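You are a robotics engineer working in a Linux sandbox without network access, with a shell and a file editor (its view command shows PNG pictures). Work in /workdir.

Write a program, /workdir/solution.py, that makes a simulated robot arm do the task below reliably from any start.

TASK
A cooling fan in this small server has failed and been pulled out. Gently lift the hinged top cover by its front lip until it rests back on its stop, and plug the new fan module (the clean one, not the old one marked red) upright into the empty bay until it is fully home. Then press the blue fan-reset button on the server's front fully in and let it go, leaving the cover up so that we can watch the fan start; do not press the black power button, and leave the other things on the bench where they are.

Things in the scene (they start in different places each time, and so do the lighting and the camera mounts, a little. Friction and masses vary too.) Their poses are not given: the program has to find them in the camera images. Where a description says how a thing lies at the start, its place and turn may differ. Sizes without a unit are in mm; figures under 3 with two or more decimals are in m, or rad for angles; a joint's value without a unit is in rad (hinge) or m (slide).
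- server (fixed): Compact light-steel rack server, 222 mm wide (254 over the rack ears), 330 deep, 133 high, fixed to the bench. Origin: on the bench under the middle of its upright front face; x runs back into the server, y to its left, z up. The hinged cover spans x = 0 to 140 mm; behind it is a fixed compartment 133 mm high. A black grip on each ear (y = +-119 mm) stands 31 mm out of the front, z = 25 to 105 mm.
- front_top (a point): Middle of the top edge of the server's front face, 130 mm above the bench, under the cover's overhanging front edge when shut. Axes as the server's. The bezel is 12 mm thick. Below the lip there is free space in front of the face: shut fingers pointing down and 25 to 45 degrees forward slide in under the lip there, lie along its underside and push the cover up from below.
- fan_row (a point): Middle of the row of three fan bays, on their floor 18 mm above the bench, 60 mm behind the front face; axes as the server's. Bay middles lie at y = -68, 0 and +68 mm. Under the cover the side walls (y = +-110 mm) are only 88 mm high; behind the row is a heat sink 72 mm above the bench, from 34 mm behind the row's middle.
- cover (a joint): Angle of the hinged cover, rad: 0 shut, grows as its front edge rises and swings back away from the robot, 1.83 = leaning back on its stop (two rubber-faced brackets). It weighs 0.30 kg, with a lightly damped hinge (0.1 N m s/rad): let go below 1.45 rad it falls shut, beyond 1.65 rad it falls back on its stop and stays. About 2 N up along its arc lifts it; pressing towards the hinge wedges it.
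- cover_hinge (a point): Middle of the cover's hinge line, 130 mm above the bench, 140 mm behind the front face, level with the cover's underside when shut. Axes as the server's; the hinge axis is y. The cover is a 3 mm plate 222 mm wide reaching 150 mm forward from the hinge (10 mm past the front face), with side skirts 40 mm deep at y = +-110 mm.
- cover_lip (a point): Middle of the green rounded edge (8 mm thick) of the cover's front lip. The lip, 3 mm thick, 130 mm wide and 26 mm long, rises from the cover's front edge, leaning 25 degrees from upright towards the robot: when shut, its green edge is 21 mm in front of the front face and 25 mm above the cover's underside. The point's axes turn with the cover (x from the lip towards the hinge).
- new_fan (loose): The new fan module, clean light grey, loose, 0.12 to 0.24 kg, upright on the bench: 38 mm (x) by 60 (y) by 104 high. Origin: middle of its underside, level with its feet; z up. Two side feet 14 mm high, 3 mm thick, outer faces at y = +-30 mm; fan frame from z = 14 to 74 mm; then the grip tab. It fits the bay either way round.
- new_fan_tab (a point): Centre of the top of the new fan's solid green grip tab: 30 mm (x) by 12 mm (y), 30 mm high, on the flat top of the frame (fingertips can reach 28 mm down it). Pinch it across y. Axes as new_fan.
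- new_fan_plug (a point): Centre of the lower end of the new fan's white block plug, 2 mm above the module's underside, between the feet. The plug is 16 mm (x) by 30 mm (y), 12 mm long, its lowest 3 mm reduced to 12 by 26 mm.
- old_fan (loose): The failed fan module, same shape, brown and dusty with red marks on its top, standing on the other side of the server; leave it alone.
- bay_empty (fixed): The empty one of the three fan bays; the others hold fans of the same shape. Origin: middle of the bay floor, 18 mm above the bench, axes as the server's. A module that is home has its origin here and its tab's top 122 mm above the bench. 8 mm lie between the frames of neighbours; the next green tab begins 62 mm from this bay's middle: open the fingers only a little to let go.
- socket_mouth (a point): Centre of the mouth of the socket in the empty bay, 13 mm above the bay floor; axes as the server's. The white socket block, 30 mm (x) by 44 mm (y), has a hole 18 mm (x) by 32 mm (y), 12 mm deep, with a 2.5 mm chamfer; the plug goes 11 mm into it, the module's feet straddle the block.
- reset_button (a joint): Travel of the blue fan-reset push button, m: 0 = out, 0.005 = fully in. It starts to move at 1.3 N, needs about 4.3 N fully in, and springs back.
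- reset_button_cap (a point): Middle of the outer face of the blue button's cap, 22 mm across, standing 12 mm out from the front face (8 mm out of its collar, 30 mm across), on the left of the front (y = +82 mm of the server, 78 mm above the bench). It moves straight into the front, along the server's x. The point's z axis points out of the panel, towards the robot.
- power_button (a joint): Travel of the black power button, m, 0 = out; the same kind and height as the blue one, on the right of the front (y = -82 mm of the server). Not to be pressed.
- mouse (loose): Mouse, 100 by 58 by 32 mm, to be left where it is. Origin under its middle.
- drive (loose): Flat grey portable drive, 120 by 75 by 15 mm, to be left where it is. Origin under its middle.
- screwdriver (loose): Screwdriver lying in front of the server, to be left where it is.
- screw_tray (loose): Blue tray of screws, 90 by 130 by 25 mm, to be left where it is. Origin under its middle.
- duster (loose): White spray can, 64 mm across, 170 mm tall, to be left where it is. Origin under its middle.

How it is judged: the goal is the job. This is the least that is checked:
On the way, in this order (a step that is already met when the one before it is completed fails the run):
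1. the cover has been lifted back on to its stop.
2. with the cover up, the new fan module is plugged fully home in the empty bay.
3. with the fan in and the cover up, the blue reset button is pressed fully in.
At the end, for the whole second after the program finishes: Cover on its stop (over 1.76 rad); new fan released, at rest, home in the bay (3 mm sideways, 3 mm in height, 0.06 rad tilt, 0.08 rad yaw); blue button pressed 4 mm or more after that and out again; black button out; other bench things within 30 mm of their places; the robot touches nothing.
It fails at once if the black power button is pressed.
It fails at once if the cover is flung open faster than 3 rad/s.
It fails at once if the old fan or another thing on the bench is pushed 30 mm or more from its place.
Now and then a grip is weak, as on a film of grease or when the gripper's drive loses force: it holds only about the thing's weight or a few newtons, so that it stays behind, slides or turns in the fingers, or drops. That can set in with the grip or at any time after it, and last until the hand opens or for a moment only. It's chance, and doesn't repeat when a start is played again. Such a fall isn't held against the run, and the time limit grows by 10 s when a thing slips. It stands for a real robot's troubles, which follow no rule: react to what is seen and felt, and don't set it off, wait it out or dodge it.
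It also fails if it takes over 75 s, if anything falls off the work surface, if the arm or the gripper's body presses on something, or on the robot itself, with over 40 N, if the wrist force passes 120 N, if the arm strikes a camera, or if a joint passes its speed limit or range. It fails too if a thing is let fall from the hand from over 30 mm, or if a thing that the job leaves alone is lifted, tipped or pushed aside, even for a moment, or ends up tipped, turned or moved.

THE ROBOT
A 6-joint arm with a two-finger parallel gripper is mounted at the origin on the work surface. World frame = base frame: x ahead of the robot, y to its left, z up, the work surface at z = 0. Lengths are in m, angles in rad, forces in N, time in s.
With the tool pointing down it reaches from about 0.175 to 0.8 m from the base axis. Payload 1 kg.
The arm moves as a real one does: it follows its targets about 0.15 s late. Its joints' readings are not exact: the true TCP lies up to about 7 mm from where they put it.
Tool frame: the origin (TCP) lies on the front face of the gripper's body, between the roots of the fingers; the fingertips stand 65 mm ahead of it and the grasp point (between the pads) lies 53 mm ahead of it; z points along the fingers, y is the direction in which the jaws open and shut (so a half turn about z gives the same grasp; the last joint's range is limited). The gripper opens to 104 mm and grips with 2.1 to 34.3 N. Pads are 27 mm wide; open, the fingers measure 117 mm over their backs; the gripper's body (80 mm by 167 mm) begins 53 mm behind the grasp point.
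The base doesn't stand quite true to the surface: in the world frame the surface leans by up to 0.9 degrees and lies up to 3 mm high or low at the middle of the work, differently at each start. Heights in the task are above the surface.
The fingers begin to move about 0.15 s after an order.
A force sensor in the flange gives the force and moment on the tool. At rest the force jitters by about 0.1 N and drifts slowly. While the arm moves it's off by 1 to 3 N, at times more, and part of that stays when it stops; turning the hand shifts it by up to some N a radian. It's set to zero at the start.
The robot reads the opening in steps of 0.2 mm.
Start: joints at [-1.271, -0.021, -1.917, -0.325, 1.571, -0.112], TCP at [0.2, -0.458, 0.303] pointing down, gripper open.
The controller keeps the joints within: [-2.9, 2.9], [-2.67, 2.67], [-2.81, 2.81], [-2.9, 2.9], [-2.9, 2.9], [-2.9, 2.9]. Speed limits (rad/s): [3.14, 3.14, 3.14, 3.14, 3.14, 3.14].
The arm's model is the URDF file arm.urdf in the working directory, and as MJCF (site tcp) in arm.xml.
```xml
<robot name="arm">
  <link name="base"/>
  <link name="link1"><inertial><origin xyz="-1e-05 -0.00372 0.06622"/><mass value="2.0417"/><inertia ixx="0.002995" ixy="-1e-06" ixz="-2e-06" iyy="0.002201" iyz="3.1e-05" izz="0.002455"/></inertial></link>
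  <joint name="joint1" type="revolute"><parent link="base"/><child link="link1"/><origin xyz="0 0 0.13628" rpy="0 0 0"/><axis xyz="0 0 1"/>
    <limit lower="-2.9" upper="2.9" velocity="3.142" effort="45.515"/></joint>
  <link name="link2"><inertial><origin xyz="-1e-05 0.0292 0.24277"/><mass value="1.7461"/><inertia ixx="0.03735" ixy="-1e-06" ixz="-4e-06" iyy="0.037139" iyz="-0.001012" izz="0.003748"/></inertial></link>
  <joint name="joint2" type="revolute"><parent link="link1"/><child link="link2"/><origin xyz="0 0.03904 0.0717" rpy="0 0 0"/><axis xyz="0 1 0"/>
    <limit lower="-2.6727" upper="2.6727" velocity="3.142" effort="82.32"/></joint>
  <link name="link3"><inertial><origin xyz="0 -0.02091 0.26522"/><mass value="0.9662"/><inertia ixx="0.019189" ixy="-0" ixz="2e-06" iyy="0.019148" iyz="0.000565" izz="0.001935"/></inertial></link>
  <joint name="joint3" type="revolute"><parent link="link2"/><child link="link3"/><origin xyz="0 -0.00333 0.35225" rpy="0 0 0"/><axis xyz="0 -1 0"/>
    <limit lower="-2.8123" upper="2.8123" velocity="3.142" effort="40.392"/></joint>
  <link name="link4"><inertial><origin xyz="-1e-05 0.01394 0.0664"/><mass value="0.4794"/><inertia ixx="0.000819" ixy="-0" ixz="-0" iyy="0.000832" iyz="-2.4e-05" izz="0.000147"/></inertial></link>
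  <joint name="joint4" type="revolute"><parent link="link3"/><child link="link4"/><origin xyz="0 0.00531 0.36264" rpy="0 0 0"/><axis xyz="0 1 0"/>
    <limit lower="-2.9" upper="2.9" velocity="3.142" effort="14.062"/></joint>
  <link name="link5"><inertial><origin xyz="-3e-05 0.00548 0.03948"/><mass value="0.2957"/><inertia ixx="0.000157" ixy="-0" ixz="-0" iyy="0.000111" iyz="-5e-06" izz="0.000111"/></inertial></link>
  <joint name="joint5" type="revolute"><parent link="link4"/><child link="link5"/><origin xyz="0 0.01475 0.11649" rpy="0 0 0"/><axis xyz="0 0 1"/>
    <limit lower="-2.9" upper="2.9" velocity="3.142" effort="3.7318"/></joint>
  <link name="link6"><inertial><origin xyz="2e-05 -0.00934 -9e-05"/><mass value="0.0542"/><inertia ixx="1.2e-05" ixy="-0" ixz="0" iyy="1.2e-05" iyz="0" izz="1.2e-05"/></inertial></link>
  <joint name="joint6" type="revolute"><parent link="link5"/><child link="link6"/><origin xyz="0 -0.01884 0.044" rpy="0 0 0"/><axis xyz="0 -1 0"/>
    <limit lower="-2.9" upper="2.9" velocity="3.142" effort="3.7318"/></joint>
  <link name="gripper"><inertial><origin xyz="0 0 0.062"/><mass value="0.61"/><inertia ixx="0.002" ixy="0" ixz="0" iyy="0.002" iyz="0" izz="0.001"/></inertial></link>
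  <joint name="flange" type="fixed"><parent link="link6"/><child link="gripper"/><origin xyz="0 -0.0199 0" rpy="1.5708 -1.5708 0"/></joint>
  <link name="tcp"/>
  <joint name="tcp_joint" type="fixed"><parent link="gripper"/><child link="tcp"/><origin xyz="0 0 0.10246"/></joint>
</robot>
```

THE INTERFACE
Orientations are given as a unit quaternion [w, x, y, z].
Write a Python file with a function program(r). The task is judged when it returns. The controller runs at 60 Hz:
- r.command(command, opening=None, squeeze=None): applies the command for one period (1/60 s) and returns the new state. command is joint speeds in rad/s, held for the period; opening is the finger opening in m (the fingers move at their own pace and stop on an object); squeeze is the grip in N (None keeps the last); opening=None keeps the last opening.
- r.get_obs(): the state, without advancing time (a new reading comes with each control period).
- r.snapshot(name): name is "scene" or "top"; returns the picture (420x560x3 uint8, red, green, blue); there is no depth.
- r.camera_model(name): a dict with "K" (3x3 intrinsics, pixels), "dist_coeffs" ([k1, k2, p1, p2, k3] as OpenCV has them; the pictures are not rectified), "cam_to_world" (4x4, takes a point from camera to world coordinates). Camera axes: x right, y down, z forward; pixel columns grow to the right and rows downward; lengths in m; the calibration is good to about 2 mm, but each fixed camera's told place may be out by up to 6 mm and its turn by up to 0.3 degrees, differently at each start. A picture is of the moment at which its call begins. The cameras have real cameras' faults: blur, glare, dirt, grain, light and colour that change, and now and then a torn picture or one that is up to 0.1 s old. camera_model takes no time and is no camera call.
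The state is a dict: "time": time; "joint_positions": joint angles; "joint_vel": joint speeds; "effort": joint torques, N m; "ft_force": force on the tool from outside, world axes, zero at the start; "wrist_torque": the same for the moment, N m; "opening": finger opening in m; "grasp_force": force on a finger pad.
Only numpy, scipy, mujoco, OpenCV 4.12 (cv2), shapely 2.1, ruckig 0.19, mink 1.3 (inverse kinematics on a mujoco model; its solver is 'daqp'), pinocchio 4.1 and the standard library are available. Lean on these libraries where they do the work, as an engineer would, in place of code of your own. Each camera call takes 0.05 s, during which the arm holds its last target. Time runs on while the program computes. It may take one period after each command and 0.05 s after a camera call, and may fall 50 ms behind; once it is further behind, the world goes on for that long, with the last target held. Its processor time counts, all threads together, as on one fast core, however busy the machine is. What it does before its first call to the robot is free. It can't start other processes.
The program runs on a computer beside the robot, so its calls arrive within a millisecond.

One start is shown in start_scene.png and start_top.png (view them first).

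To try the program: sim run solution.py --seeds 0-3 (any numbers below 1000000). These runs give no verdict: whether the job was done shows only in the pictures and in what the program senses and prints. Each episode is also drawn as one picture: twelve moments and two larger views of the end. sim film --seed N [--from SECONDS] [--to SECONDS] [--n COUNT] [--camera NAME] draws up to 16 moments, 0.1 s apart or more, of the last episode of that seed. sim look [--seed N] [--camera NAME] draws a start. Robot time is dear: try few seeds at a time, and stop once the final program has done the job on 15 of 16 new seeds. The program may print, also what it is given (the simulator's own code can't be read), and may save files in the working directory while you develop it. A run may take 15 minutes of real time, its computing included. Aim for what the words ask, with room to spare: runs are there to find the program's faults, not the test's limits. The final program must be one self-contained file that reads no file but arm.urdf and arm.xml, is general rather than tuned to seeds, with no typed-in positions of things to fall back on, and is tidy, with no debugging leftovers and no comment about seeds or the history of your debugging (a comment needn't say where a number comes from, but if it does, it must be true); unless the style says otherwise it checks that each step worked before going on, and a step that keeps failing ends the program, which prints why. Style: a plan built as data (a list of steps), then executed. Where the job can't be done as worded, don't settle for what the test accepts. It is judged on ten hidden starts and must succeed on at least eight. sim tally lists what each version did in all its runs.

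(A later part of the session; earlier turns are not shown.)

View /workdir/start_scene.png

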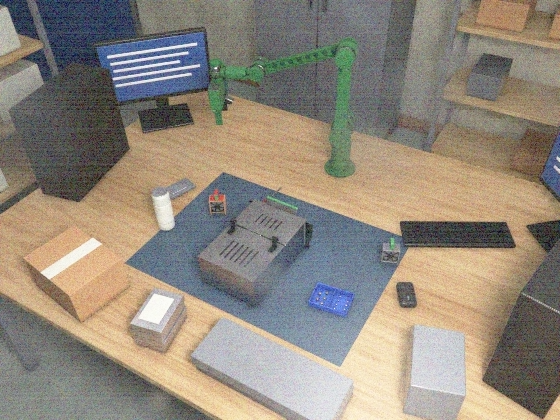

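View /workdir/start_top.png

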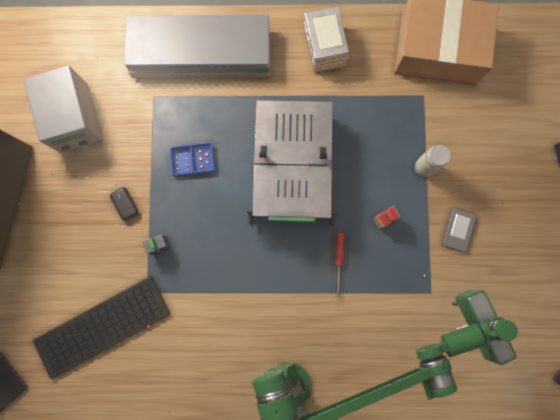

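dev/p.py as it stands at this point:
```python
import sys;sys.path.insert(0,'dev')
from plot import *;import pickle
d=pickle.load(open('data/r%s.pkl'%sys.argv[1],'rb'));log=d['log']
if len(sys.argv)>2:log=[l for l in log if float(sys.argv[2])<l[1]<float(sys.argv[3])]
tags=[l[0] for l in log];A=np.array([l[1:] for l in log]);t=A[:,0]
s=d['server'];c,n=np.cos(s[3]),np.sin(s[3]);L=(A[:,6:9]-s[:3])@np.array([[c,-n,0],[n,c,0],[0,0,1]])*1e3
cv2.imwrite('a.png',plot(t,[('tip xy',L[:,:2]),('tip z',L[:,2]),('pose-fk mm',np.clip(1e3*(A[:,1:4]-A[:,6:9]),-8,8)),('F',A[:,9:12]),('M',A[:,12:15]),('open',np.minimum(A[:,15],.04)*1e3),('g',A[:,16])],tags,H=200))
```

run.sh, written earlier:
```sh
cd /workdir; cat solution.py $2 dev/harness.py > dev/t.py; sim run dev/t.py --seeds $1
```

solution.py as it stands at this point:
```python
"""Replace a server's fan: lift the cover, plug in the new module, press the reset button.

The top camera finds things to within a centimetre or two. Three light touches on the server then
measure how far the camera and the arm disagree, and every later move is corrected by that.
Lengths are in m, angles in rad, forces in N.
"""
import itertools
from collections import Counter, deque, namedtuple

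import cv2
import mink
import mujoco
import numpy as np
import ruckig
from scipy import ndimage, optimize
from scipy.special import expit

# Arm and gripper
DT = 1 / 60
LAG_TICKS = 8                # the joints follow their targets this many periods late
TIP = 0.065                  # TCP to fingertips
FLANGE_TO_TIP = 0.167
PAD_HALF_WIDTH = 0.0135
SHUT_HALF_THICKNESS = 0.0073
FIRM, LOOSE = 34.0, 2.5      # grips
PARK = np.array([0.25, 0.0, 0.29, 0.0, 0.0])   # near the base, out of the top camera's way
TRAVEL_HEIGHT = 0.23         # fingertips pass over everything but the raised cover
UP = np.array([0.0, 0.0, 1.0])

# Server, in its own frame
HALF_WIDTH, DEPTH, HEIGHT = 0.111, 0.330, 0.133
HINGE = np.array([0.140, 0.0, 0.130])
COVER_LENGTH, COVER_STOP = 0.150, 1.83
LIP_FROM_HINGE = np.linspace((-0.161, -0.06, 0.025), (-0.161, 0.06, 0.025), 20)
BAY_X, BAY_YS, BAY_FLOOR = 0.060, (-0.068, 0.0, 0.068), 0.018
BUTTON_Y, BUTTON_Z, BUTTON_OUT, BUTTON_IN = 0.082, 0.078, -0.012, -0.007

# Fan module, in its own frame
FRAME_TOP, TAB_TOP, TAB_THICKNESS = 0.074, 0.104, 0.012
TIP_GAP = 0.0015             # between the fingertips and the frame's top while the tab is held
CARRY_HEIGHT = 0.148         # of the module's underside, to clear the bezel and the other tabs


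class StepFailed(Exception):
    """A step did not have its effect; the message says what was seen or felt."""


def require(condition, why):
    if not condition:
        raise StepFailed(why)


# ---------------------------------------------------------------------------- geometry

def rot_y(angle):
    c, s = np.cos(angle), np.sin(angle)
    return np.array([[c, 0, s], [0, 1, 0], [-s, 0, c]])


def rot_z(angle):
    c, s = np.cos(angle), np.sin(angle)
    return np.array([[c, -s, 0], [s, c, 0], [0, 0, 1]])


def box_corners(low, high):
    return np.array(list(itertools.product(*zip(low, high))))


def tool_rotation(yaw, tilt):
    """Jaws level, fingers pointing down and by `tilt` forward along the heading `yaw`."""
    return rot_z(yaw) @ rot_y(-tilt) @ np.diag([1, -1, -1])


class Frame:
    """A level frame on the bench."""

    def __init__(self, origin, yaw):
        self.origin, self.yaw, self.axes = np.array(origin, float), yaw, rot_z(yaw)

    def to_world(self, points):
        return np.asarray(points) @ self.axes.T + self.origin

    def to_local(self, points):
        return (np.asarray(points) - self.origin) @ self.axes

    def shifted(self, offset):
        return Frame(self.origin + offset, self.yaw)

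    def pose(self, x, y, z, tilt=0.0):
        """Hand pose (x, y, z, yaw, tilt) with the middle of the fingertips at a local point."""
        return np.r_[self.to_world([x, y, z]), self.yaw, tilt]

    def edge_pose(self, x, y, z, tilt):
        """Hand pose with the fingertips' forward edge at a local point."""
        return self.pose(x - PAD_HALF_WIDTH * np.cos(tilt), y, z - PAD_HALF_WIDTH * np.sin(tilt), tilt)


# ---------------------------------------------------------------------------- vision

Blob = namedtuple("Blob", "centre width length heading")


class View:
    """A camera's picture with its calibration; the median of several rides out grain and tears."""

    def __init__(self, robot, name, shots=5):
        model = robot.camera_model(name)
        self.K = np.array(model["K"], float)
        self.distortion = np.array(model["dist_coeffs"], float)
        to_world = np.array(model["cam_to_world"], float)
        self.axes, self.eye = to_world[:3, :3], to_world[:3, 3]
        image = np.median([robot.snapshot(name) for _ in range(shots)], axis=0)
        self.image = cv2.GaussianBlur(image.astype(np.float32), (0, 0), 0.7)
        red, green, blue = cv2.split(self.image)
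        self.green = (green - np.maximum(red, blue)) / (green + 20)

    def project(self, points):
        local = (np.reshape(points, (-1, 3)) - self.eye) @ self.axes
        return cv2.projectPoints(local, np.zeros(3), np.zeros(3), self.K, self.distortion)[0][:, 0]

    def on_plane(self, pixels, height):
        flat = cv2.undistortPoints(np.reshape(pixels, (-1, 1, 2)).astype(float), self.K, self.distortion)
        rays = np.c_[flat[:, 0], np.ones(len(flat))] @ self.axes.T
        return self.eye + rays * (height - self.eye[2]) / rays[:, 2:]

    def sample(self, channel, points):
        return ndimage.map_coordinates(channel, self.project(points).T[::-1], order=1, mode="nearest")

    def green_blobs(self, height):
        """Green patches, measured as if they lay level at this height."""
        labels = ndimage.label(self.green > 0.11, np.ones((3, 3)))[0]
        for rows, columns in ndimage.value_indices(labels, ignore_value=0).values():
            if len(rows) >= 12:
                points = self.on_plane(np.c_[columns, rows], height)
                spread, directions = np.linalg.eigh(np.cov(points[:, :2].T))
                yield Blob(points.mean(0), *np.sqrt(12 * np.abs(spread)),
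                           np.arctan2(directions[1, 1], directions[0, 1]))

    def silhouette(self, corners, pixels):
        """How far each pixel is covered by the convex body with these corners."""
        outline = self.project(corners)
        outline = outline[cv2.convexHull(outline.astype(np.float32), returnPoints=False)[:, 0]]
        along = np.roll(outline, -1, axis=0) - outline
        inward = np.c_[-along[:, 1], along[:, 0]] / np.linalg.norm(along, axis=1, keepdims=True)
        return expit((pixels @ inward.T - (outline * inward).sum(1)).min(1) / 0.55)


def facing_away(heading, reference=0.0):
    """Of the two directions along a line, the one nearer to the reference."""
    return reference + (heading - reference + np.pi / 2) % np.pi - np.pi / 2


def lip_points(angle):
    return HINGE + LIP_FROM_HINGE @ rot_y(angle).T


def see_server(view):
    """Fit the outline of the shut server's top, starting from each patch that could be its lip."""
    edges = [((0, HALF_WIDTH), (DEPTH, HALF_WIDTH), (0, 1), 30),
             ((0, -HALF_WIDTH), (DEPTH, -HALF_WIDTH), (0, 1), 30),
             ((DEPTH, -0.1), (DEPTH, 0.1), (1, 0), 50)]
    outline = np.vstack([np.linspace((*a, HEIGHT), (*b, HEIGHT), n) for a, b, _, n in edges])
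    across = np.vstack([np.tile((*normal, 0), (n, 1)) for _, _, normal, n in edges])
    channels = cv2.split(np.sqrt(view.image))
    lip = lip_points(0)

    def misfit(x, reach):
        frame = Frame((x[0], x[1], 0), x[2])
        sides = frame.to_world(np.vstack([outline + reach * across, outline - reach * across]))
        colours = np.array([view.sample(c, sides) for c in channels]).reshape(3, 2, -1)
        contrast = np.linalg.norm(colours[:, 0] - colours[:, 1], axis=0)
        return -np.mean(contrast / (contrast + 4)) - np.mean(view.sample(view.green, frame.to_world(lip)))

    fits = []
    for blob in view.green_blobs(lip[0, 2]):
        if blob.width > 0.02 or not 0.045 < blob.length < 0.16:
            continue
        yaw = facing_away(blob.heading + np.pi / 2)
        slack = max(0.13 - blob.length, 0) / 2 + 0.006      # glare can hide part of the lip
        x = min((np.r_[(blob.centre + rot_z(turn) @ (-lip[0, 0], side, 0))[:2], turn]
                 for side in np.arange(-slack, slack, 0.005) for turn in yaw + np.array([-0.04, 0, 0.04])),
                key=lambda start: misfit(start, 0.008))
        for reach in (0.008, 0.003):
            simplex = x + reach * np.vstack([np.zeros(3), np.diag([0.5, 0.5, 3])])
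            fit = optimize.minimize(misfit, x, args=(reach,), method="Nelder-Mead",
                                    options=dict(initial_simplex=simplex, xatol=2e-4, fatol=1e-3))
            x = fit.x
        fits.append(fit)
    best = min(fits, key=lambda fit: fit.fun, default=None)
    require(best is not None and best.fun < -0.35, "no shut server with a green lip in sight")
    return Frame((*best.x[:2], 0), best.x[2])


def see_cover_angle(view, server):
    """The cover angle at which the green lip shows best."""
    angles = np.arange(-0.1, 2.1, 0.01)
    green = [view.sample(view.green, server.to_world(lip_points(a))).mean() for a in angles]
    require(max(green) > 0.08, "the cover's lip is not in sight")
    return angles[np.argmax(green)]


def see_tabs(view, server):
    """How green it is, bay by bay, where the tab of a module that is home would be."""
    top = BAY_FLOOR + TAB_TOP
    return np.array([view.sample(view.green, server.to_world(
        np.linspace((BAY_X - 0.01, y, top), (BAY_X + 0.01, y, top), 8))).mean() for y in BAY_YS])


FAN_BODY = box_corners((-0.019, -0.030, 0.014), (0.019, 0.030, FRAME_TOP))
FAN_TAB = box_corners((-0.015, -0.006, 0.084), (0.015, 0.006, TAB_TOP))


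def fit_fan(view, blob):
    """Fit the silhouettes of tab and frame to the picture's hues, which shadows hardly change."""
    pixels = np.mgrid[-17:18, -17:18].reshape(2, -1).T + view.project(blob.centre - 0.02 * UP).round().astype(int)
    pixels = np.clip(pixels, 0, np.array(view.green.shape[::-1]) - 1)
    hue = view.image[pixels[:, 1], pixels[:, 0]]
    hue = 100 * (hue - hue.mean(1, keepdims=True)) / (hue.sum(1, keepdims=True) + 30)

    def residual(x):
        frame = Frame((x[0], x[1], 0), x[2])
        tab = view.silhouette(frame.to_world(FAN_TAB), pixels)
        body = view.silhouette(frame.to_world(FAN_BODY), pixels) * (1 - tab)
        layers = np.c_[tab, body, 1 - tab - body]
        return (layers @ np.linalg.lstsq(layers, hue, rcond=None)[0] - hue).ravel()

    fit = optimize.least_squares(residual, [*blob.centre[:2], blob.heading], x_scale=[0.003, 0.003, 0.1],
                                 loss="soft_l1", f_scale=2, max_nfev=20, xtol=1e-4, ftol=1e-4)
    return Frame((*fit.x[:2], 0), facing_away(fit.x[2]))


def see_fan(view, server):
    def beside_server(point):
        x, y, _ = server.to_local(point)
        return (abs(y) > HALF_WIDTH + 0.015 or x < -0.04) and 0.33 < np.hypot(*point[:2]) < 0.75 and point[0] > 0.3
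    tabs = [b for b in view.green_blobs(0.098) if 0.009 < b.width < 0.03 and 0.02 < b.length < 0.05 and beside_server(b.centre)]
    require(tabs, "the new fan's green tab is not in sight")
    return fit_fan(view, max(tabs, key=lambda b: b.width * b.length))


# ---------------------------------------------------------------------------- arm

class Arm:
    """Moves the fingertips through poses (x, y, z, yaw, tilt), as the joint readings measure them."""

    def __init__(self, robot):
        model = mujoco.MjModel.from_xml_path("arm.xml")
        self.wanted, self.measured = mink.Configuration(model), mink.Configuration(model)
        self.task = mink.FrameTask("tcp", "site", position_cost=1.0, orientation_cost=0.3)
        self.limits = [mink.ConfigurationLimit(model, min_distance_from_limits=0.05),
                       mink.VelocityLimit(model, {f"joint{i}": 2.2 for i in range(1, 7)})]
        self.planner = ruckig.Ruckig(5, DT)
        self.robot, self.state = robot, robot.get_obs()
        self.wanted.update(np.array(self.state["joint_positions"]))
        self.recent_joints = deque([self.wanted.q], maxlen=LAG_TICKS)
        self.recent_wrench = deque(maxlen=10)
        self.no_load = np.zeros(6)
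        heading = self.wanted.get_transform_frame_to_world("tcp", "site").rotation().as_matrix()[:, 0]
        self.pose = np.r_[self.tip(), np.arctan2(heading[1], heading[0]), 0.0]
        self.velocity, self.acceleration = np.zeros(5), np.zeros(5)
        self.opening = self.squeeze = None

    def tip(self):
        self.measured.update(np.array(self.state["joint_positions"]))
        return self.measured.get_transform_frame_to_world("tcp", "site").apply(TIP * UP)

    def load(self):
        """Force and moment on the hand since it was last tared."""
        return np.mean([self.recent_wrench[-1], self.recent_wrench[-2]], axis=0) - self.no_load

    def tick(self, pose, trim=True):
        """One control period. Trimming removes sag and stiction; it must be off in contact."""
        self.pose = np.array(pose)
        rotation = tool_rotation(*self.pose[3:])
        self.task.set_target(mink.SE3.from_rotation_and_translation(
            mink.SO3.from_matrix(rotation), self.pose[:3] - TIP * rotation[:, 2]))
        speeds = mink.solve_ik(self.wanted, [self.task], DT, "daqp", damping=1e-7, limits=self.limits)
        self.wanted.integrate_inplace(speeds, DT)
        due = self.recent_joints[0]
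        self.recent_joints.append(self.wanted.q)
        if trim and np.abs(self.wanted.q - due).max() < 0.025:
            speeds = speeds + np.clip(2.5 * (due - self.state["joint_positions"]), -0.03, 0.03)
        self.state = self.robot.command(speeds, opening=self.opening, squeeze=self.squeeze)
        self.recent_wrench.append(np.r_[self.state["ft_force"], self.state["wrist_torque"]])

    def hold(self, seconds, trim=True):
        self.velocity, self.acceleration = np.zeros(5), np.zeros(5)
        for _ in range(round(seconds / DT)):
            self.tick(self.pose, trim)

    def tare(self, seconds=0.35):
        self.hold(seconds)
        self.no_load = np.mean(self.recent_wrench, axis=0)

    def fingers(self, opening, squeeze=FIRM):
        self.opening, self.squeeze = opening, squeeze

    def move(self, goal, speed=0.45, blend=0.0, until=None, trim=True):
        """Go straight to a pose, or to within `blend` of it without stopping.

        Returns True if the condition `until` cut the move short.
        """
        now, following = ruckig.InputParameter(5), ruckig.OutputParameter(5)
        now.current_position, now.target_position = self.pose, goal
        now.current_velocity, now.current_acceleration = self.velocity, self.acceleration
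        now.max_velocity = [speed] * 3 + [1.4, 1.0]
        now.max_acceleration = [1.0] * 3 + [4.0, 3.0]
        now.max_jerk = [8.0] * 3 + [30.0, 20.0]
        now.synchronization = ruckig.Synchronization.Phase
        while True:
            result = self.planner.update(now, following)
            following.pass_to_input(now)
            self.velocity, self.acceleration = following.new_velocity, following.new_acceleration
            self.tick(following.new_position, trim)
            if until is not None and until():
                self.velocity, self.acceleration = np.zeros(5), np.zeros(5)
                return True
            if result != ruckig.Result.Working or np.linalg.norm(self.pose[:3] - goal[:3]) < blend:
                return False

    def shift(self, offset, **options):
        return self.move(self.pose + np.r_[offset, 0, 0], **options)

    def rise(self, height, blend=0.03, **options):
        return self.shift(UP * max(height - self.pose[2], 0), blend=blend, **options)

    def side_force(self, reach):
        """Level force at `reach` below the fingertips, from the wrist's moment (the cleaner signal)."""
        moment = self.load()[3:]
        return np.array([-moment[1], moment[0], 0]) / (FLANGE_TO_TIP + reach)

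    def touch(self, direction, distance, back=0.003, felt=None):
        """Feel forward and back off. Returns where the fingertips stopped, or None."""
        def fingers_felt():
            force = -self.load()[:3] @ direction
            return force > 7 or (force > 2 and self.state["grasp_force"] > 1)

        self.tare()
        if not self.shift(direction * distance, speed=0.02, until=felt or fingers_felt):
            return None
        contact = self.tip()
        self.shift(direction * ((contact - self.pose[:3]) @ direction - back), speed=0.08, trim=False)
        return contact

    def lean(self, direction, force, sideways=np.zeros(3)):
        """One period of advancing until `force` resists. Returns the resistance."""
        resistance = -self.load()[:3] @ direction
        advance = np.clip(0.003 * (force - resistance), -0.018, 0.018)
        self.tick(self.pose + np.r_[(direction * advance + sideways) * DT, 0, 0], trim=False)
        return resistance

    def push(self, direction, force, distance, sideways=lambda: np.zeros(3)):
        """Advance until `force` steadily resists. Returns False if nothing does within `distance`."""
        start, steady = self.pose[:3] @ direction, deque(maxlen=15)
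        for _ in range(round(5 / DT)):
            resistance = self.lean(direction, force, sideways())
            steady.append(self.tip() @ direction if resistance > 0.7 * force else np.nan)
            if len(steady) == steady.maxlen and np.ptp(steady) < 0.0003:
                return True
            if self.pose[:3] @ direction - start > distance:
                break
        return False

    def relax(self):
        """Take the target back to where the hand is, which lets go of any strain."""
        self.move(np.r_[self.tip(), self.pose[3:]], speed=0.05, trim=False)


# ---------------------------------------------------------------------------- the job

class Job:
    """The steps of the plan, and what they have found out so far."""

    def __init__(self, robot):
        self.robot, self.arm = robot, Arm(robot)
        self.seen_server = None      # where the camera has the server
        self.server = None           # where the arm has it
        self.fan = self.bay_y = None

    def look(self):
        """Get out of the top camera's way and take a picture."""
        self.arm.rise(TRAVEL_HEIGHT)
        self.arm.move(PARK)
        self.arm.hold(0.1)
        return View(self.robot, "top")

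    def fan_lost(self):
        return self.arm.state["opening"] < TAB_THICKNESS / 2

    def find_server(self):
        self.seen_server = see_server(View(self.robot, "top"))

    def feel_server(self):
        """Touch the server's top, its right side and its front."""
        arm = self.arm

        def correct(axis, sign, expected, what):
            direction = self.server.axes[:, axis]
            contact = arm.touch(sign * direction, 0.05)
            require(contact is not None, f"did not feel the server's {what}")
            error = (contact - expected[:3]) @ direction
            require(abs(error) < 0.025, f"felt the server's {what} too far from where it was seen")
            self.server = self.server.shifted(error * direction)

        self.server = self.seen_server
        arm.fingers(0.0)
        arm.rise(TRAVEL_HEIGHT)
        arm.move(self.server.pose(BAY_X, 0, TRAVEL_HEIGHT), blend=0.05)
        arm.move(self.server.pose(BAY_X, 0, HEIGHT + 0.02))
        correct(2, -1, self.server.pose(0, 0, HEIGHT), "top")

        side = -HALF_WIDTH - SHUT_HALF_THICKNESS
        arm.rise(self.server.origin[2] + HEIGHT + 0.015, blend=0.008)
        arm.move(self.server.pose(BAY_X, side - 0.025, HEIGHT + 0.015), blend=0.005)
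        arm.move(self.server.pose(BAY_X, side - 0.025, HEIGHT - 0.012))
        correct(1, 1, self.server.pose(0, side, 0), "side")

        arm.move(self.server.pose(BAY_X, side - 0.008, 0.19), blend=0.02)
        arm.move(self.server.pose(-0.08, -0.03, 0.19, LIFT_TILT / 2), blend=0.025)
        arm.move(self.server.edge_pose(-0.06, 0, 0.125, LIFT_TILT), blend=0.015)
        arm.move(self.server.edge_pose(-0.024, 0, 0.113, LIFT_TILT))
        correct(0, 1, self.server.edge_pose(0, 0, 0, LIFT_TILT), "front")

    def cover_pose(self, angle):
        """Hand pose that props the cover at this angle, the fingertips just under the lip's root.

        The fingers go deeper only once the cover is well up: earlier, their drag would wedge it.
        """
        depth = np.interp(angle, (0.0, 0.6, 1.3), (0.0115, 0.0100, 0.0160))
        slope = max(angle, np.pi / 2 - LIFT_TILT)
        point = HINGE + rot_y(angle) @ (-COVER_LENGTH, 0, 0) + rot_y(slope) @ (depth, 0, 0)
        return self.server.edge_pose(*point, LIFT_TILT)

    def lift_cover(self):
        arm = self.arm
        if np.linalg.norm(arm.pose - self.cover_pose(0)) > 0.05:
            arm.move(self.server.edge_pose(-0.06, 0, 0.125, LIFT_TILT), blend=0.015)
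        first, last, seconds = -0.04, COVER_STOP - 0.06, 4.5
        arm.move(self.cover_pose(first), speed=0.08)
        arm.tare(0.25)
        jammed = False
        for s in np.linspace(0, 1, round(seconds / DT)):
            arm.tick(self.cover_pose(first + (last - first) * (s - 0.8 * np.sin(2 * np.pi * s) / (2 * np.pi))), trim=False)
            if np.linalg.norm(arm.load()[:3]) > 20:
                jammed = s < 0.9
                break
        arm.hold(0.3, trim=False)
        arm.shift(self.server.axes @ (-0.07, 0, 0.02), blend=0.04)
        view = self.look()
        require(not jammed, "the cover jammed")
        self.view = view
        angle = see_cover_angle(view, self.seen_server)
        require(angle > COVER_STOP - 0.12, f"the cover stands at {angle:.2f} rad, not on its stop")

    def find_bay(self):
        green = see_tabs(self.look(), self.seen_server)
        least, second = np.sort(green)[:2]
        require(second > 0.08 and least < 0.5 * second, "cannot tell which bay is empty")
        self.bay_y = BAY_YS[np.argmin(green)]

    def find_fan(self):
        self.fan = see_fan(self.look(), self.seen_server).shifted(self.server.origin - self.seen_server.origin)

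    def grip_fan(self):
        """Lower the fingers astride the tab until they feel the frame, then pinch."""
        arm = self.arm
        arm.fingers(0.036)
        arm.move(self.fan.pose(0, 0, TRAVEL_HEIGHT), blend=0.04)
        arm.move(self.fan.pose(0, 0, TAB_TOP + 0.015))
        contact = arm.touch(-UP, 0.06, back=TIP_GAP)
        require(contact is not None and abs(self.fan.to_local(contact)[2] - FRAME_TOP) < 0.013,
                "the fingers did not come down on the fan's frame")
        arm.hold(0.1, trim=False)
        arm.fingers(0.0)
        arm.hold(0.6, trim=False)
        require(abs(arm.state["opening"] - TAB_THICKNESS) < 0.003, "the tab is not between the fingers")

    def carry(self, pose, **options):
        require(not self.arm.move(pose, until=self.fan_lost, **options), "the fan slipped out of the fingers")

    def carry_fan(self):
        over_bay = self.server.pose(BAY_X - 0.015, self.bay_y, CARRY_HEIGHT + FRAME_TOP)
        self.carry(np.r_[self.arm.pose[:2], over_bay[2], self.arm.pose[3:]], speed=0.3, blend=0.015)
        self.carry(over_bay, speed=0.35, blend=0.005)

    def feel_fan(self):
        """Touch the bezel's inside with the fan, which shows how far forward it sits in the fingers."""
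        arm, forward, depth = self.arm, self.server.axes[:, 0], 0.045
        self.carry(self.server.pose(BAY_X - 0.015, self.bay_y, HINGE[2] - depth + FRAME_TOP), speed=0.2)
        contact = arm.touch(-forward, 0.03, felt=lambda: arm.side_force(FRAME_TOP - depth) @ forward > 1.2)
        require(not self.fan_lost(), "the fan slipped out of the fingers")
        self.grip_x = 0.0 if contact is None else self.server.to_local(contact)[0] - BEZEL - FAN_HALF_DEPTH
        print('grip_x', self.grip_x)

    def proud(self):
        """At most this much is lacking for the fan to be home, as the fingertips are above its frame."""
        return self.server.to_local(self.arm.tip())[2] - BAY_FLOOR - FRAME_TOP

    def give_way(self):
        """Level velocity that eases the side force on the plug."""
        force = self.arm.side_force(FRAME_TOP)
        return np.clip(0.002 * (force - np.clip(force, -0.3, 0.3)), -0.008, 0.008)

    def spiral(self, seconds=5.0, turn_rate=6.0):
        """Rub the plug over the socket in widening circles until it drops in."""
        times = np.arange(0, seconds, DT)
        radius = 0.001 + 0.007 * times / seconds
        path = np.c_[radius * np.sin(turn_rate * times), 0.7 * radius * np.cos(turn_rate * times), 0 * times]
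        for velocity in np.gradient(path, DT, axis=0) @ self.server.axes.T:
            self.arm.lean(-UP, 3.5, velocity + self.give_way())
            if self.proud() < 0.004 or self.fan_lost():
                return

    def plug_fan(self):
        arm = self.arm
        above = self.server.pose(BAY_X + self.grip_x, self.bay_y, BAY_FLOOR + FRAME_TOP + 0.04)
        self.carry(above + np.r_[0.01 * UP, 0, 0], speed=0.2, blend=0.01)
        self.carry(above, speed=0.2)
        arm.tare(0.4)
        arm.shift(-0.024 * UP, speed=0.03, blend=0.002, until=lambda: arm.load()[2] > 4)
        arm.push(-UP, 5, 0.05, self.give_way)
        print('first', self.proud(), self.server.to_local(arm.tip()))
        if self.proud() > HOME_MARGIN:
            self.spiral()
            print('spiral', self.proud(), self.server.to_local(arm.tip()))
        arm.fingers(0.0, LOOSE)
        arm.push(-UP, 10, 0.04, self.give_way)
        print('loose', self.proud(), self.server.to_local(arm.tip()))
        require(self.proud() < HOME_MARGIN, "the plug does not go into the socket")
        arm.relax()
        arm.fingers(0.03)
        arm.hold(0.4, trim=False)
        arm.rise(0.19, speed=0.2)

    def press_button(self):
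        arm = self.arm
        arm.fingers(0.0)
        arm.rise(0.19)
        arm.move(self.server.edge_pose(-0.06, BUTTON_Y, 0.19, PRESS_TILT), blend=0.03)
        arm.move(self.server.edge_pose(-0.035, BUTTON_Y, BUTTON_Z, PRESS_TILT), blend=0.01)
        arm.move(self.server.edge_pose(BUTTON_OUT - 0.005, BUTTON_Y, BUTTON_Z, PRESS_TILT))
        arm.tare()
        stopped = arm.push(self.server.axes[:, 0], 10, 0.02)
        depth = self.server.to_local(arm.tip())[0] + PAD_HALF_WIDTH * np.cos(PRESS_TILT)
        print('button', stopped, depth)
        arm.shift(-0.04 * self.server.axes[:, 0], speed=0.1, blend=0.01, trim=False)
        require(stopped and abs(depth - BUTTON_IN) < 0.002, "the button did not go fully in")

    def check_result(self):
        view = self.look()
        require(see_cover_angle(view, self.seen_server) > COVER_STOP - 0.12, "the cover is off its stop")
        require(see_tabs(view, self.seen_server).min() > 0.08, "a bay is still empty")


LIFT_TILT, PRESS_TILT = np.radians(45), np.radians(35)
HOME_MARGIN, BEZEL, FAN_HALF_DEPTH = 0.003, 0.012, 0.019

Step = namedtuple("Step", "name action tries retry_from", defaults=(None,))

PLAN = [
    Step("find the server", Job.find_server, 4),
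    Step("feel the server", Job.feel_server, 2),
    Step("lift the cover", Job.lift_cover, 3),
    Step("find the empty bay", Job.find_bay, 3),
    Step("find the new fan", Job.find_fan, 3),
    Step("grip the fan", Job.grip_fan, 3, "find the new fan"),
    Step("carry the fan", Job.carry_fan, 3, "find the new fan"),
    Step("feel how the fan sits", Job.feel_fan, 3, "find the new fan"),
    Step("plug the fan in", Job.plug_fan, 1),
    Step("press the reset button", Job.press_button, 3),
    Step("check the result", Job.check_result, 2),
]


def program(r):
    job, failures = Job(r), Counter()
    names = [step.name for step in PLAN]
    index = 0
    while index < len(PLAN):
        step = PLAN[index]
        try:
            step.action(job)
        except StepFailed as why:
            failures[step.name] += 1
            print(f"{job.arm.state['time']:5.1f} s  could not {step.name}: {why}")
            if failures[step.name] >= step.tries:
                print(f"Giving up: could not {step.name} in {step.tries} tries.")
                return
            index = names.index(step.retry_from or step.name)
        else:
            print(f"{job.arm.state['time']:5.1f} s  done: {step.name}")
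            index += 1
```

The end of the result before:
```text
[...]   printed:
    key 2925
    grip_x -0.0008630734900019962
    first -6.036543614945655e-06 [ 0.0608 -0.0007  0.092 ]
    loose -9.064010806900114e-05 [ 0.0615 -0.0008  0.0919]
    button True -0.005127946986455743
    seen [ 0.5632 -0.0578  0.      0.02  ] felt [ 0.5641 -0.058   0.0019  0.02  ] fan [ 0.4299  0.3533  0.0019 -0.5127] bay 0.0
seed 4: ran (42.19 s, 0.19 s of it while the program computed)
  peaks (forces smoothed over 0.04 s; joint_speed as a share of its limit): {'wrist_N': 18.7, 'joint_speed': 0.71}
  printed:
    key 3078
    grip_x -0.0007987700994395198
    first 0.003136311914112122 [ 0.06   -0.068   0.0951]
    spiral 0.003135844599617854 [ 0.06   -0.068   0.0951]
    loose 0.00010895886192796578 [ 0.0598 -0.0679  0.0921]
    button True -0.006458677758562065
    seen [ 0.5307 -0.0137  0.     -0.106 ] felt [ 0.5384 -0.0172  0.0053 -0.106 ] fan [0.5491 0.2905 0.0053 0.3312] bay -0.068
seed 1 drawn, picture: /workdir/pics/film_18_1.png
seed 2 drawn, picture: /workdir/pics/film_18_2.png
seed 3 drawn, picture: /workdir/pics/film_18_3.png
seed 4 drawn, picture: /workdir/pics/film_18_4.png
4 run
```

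```bash
cd /workdir; python dev/p.py 3078 21 39; cp a.png b.png; python dev/p.py 2925 21 40
```

View /workdir/a.png

View /workdir/b.png

View /workdir/pics/film_18_3.png

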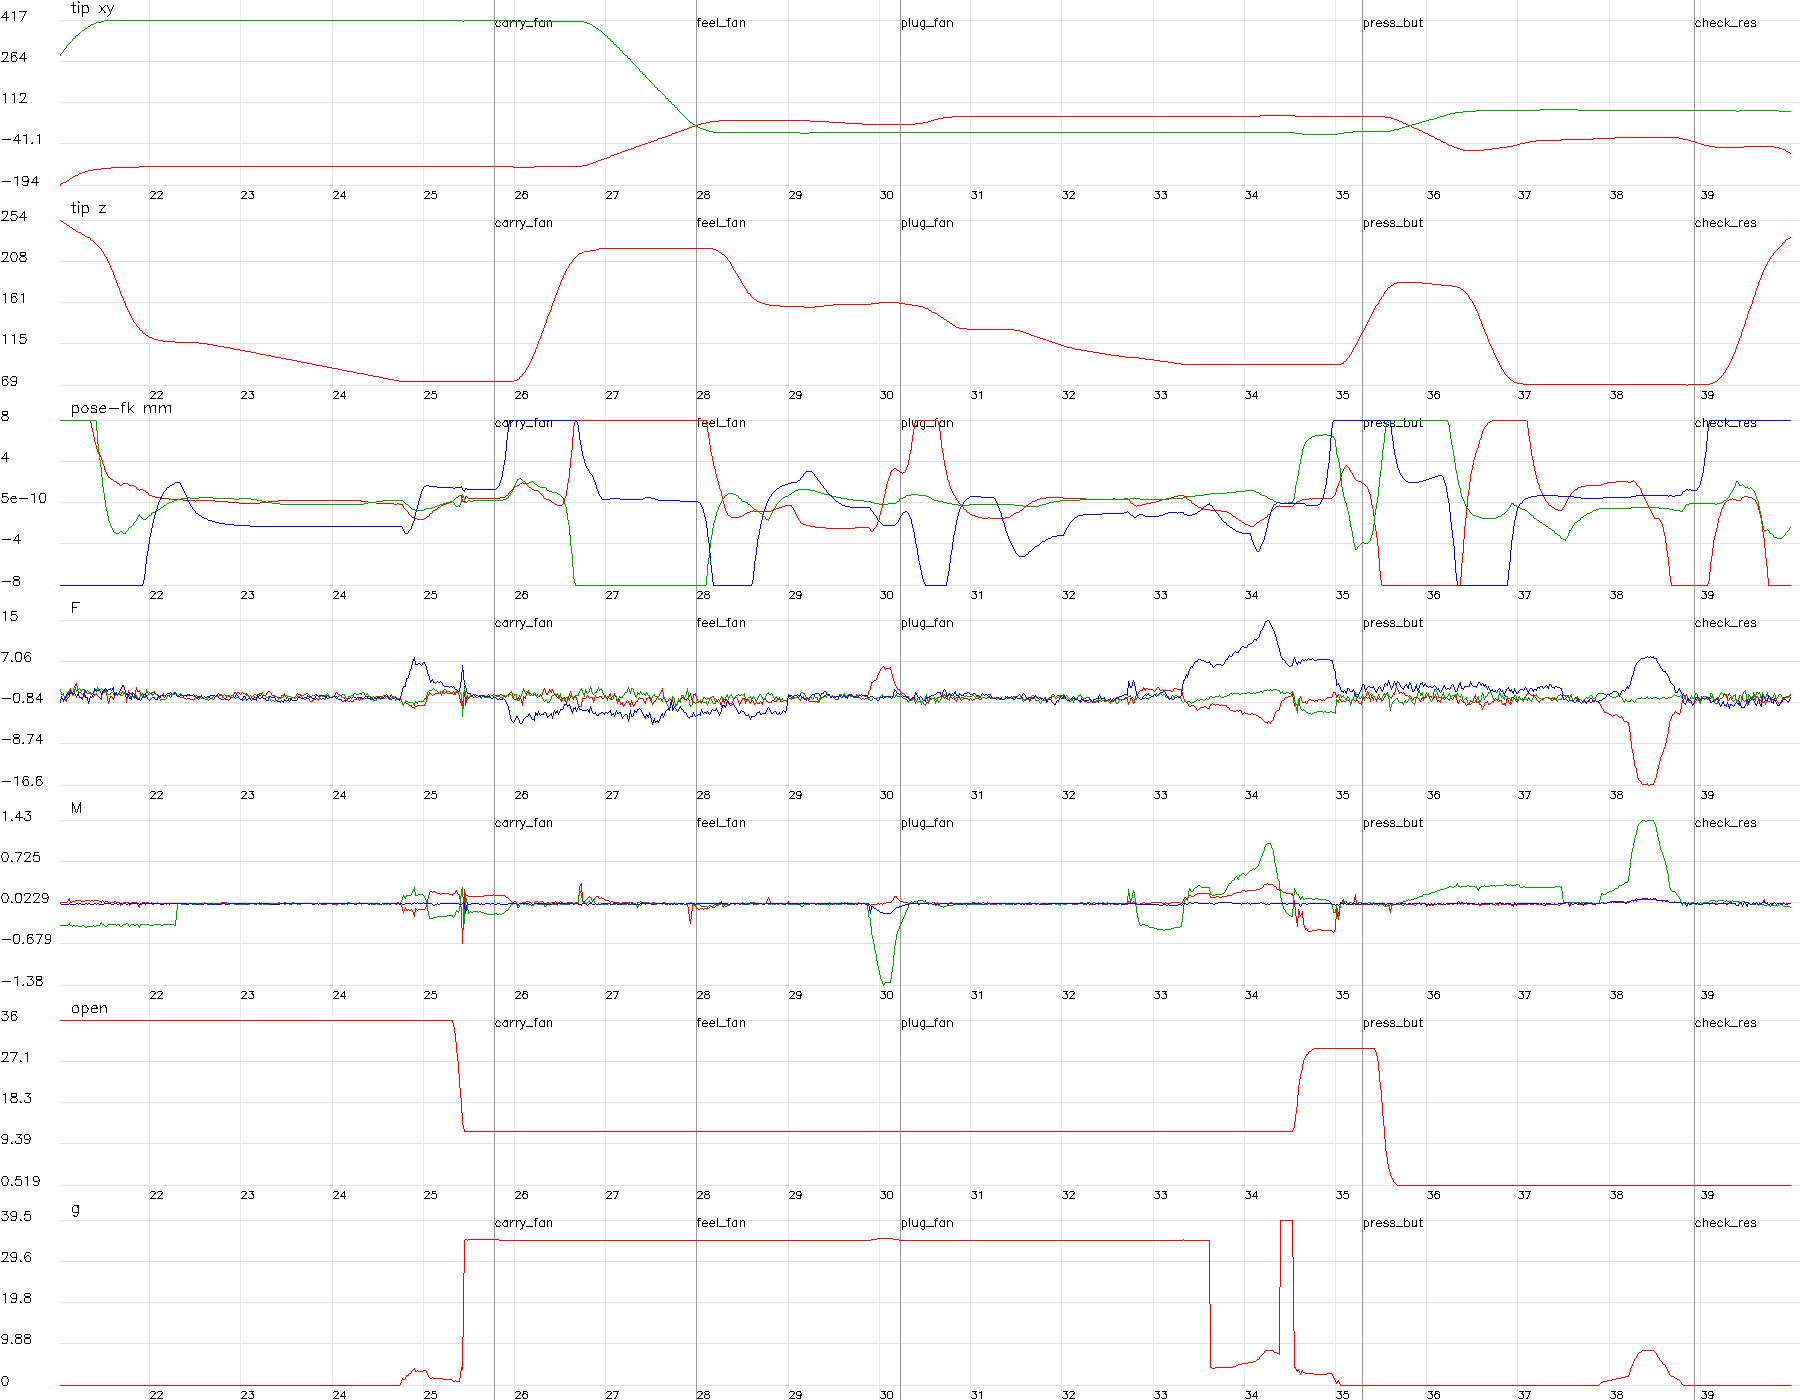

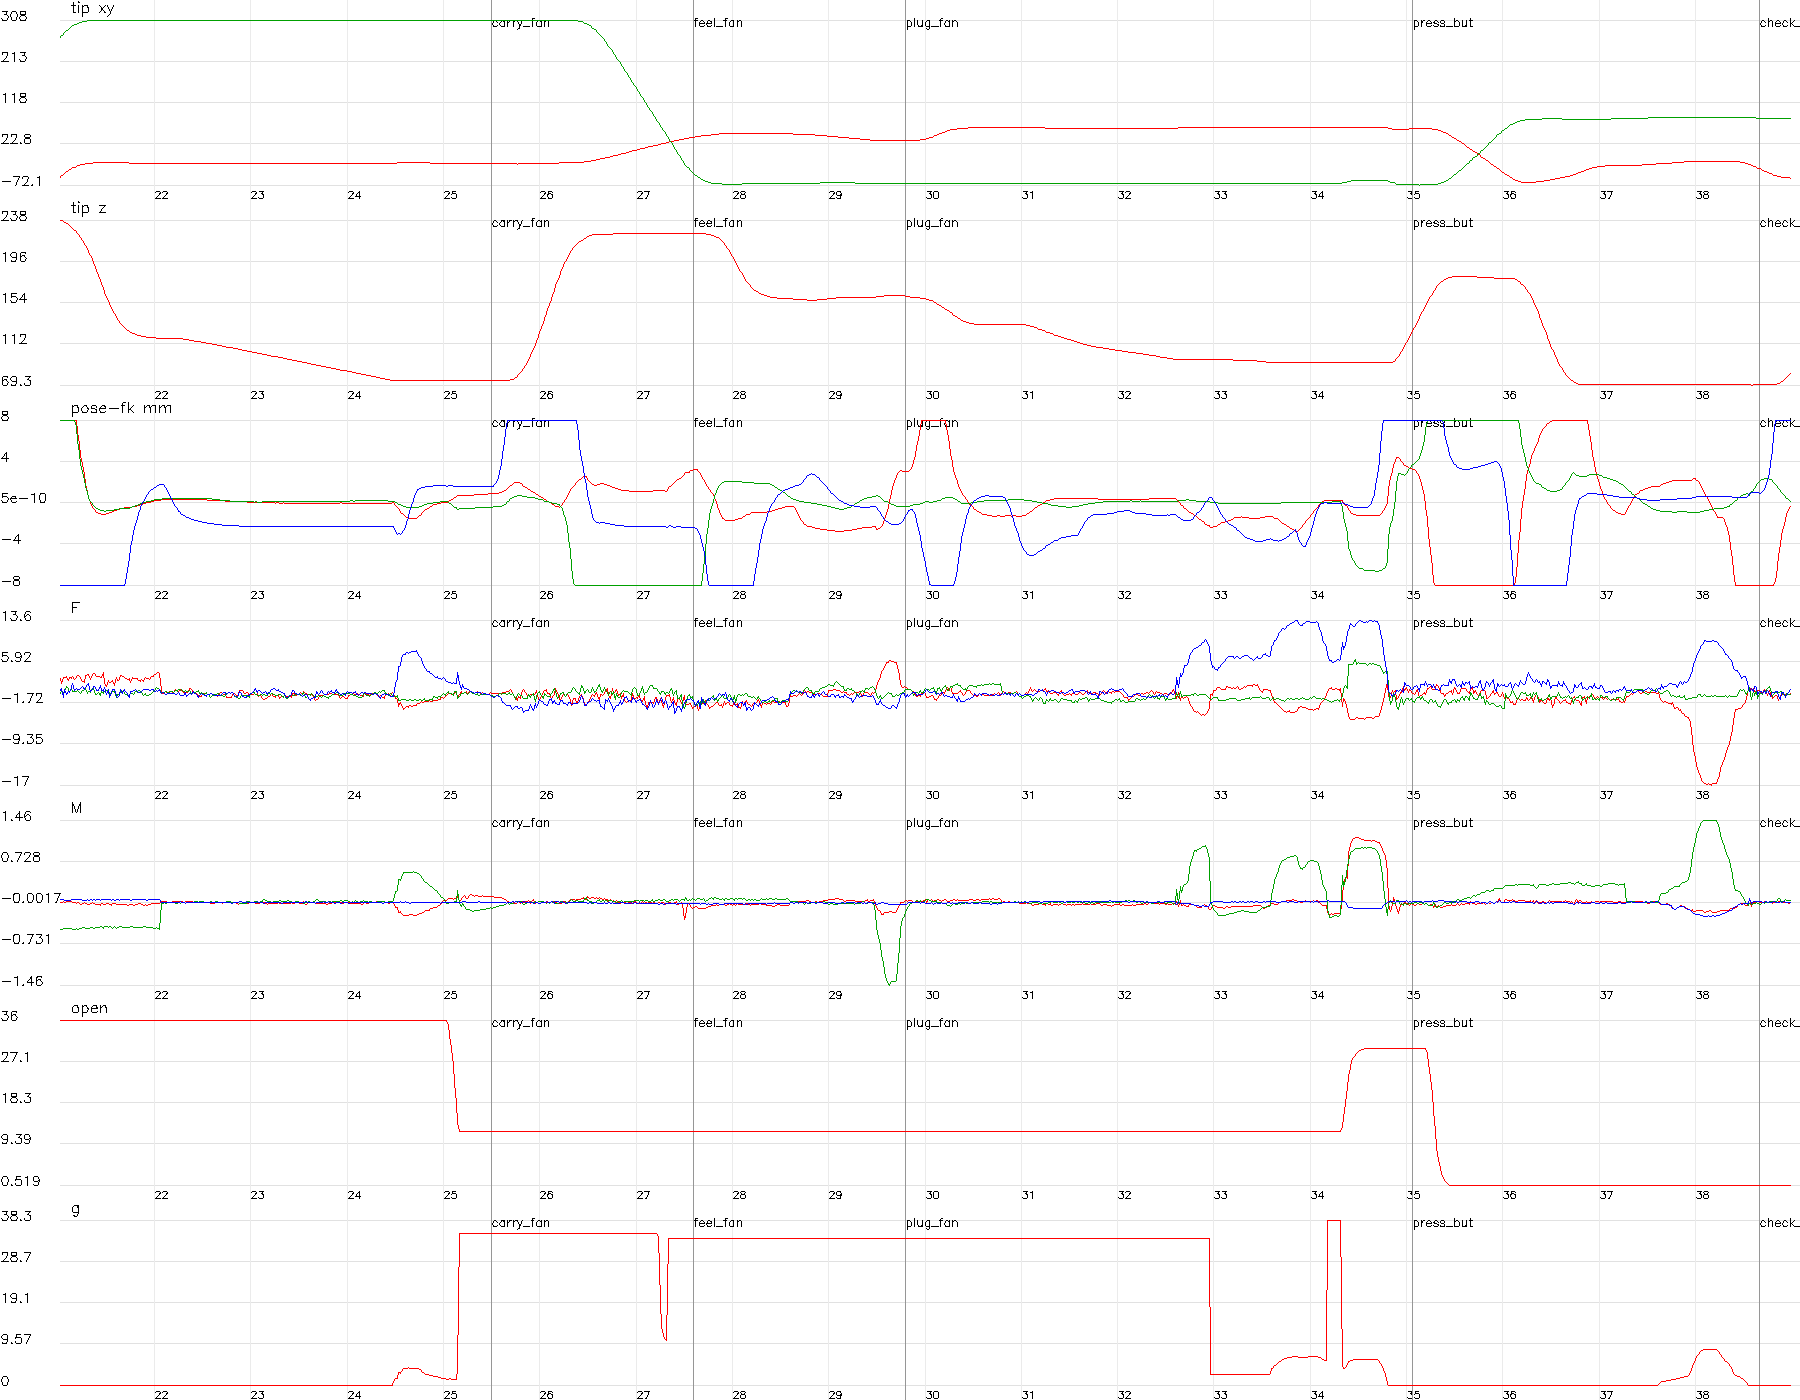

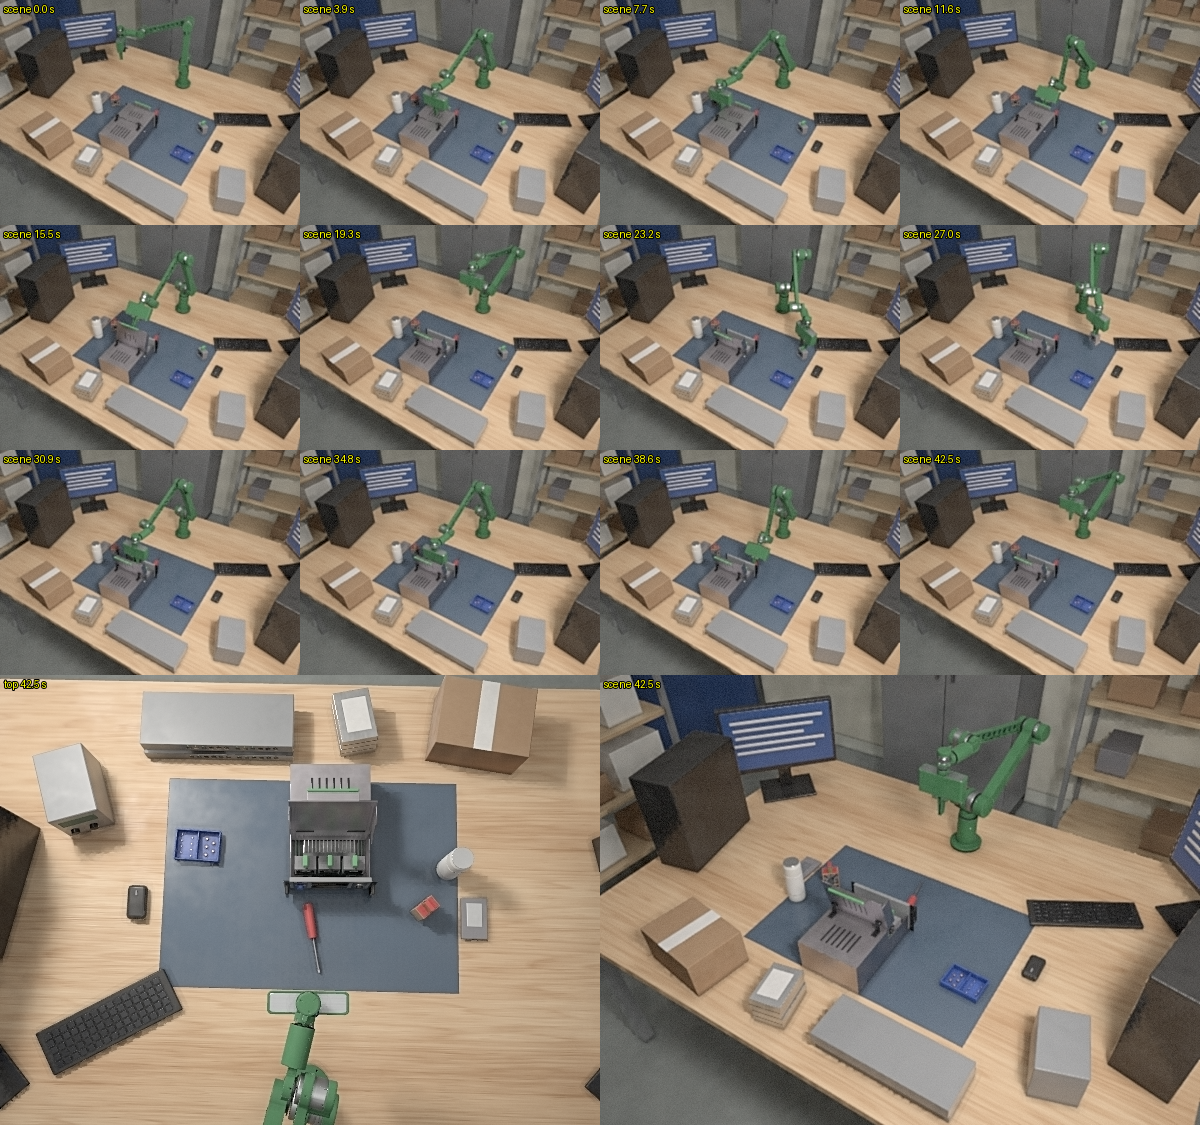

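```bash
cd /workdir; cp solution.py dev/with_bezel.py; python - <<'E'
s=open('solution.py').read()
def rep(a,b,new):
    global s
    i=s.index(a);j=s.index(b,i);s=s[:i]+new+s[j:]
rep('    def relax','# ---------------------------------------------------------------------------- the job','''    def unload(self, direction, force):
        """Draw back until no more than `force` resists."""
        for _ in range(round(1 / DT)):
            if self.lean(direction, force - 2) < force:
                return


''')
rep('    def feel_fan','    def proud','')
s=s.replace('    Step("feel how the fan sits", Job.feel_fan, 3, "find the new fan"),\n','')
s=s.replace('BAY_X - 0.015, self.bay_y, CARRY','BAY_X, self.bay_y, CARRY').replace('BAY_X + self.grip_x, self.bay_y,','BAY_X + OFF[0], self.bay_y + OFF[1],')
s=s.replace("        self.carry(above + np.r_[0.01 * UP, 0, 0], speed=0.2, blend=0.01)\n","")
s=s.replace("        arm.relax()\n        arm.fingers(0.03)","        arm.unload(-UP, 2.5)\n        arm.fingers(0.03, 10)")
s=s.replace("0], 10, 0.02)","0], 8, 0.02)").replace("BUTTON_IN) < 0.002","BUTTON_IN) < 0.0025")
s=s.replace("LIFT_TILT, PRESS_TILT =","OFF=[0,0]\nLIFT_TILT, PRESS_TILT =")
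open('solution.py','w').write(s)
E
cat > dev/inj_off.py <<'E'

def _multi(job):
    a=job.arm
    for off in [(0,0),(.004,0),(-.004,0),(.007,.002),(-.007,-.002),(0,.004),(.003,-.004)]:
        OFF[:]=off;t=a.state['time']
        if t>68:break
        above = job.server.pose(BAY_X + OFF[0], job.bay_y + OFF[1], BAY_FLOOR + FRAME_TOP + 0.022)
        a.move(above,speed=.1);a.tare(.4);a.push(-UP, 5, 0.05, job.give_way);p=job.proud();t=a.state['time']
        if p>HOME_MARGIN: job.spiral()
        t=a.state['time']-t;q=job.proud();a.push(-UP, 5, 0.05, job.give_way)
        print(off,'first %.1f spiral %.1f s -> %.1f -> %.1f'%(p*1e3,t,q*1e3,job.proud()*1e3),job.server.to_local(a.tip()))
        a.shift(UP*.022,speed=.06,trim=False)
    raise StepFailed('test end')
PLAN=[s._replace(action=_multi) if s.action is Job.plug_fan else s for s in PLAN]
E
bash dev/run.sh 5-6 dev/inj_off.py| grep -v done:
```

```text
seed 5: ran (74.88 s, 0.14 s of it while the program computed)
  peaks (forces smoothed over 0.04 s; joint_speed as a share of its limit): {'wrist_N': 13.99, 'joint_speed': 0.71}
  printed:
    key 3028
    (0, 0) first 8.6 spiral 4.1 s -> 3.9 -> 2.9 [0.0601 0.0702 0.0949]
    (0.004, 0) first 13.3 spiral 3.5 s -> 3.9 -> 2.6 [0.0605 0.0679 0.0946]
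    (-0.004, 0) first 2.8 spiral 0.0 s -> 2.8 -> 2.8 [0.0592 0.0693 0.0948]
    (0.007, 0.002) first 13.4 spiral 4.5 s -> 4.0 -> 3.1 [0.0648 0.0702 0.0951]
    (-0.007, -0.002) first 13.2 spiral 5.0 s -> 13.3 -> 13.3 [0.0447 0.0648 0.1053]
    (0, 0.004) first 10.4 spiral 1.7 s -> 3.9 -> 2.7 [0.0627 0.0702 0.0947]
    (0.003, -0.004) first 15.4 spiral 4.2 s -> 3.8 -> 3.0 [0.0653 0.0707 0.095 ]
     73.4 s  could not plug the fan in: test end
    Giving up: could not plug the fan in in 1 tries.
    seen [ 0.5421  0.0817  0.     -0.0571] felt [ 0.5459  0.0779  0.003  -0.0571] fan [ 0.4843 -0.3036  0.003   0.2208] bay 0.068
seed 6: stopped at 75.00 s: out of time (75.0 s)
  peaks (forces smoothed over 0.04 s; joint_speed as a share of its limit): {'wrist_N': 15.38, 'joint_speed': 0.71}
  printed:
    key 3469
    (0, 0) first -0.3 spiral 0.0 s -> -0.3 -> -0.2 [ 0.0616 -0.0684  0.0918]
    (0.004, 0) first 7.7 spiral 0.9 s -> 4.0 -> -0.2 [ 0.0629 -0.0684  0.0918]
    (-0.004, 0) first 10.8 spiral 5.0 s -> 11.0 -> 10.9 [ 0.0496 -0.0717  0.1029]
    (0.007, 0.002) first 10.7 spiral 5.0 s -> 10.7 -> 10.8 [ 0.0556 -0.0686  0.1028]
    (-0.007, -0.002) first 10.7 spiral 5.0 s -> 10.9 -> 7.9 [ 0.0429 -0.0699  0.0999]
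    (0, 0.004) first 10.3 spiral 5.0 s -> 10.7 -> 10.8 [ 0.0557 -0.0674  0.1028]
    (0.003, -0.004) first 7.7 spiral 5.0 s -> 10.7 -> 10.7 [ 0.0562 -0.0716  0.1027]
    seen [ 0.5115  0.0218  0.     -0.0274] felt [ 0.5158  0.021   0.0047 -0.0274] fan [ 0.4707 -0.2928  0.0047  0.1086] bay -0.068
seed 5 drawn, picture: /workdir/pics/film_20_5.png
seed 6 drawn, picture: /workdir/pics/film_20_6.png
2 run
```

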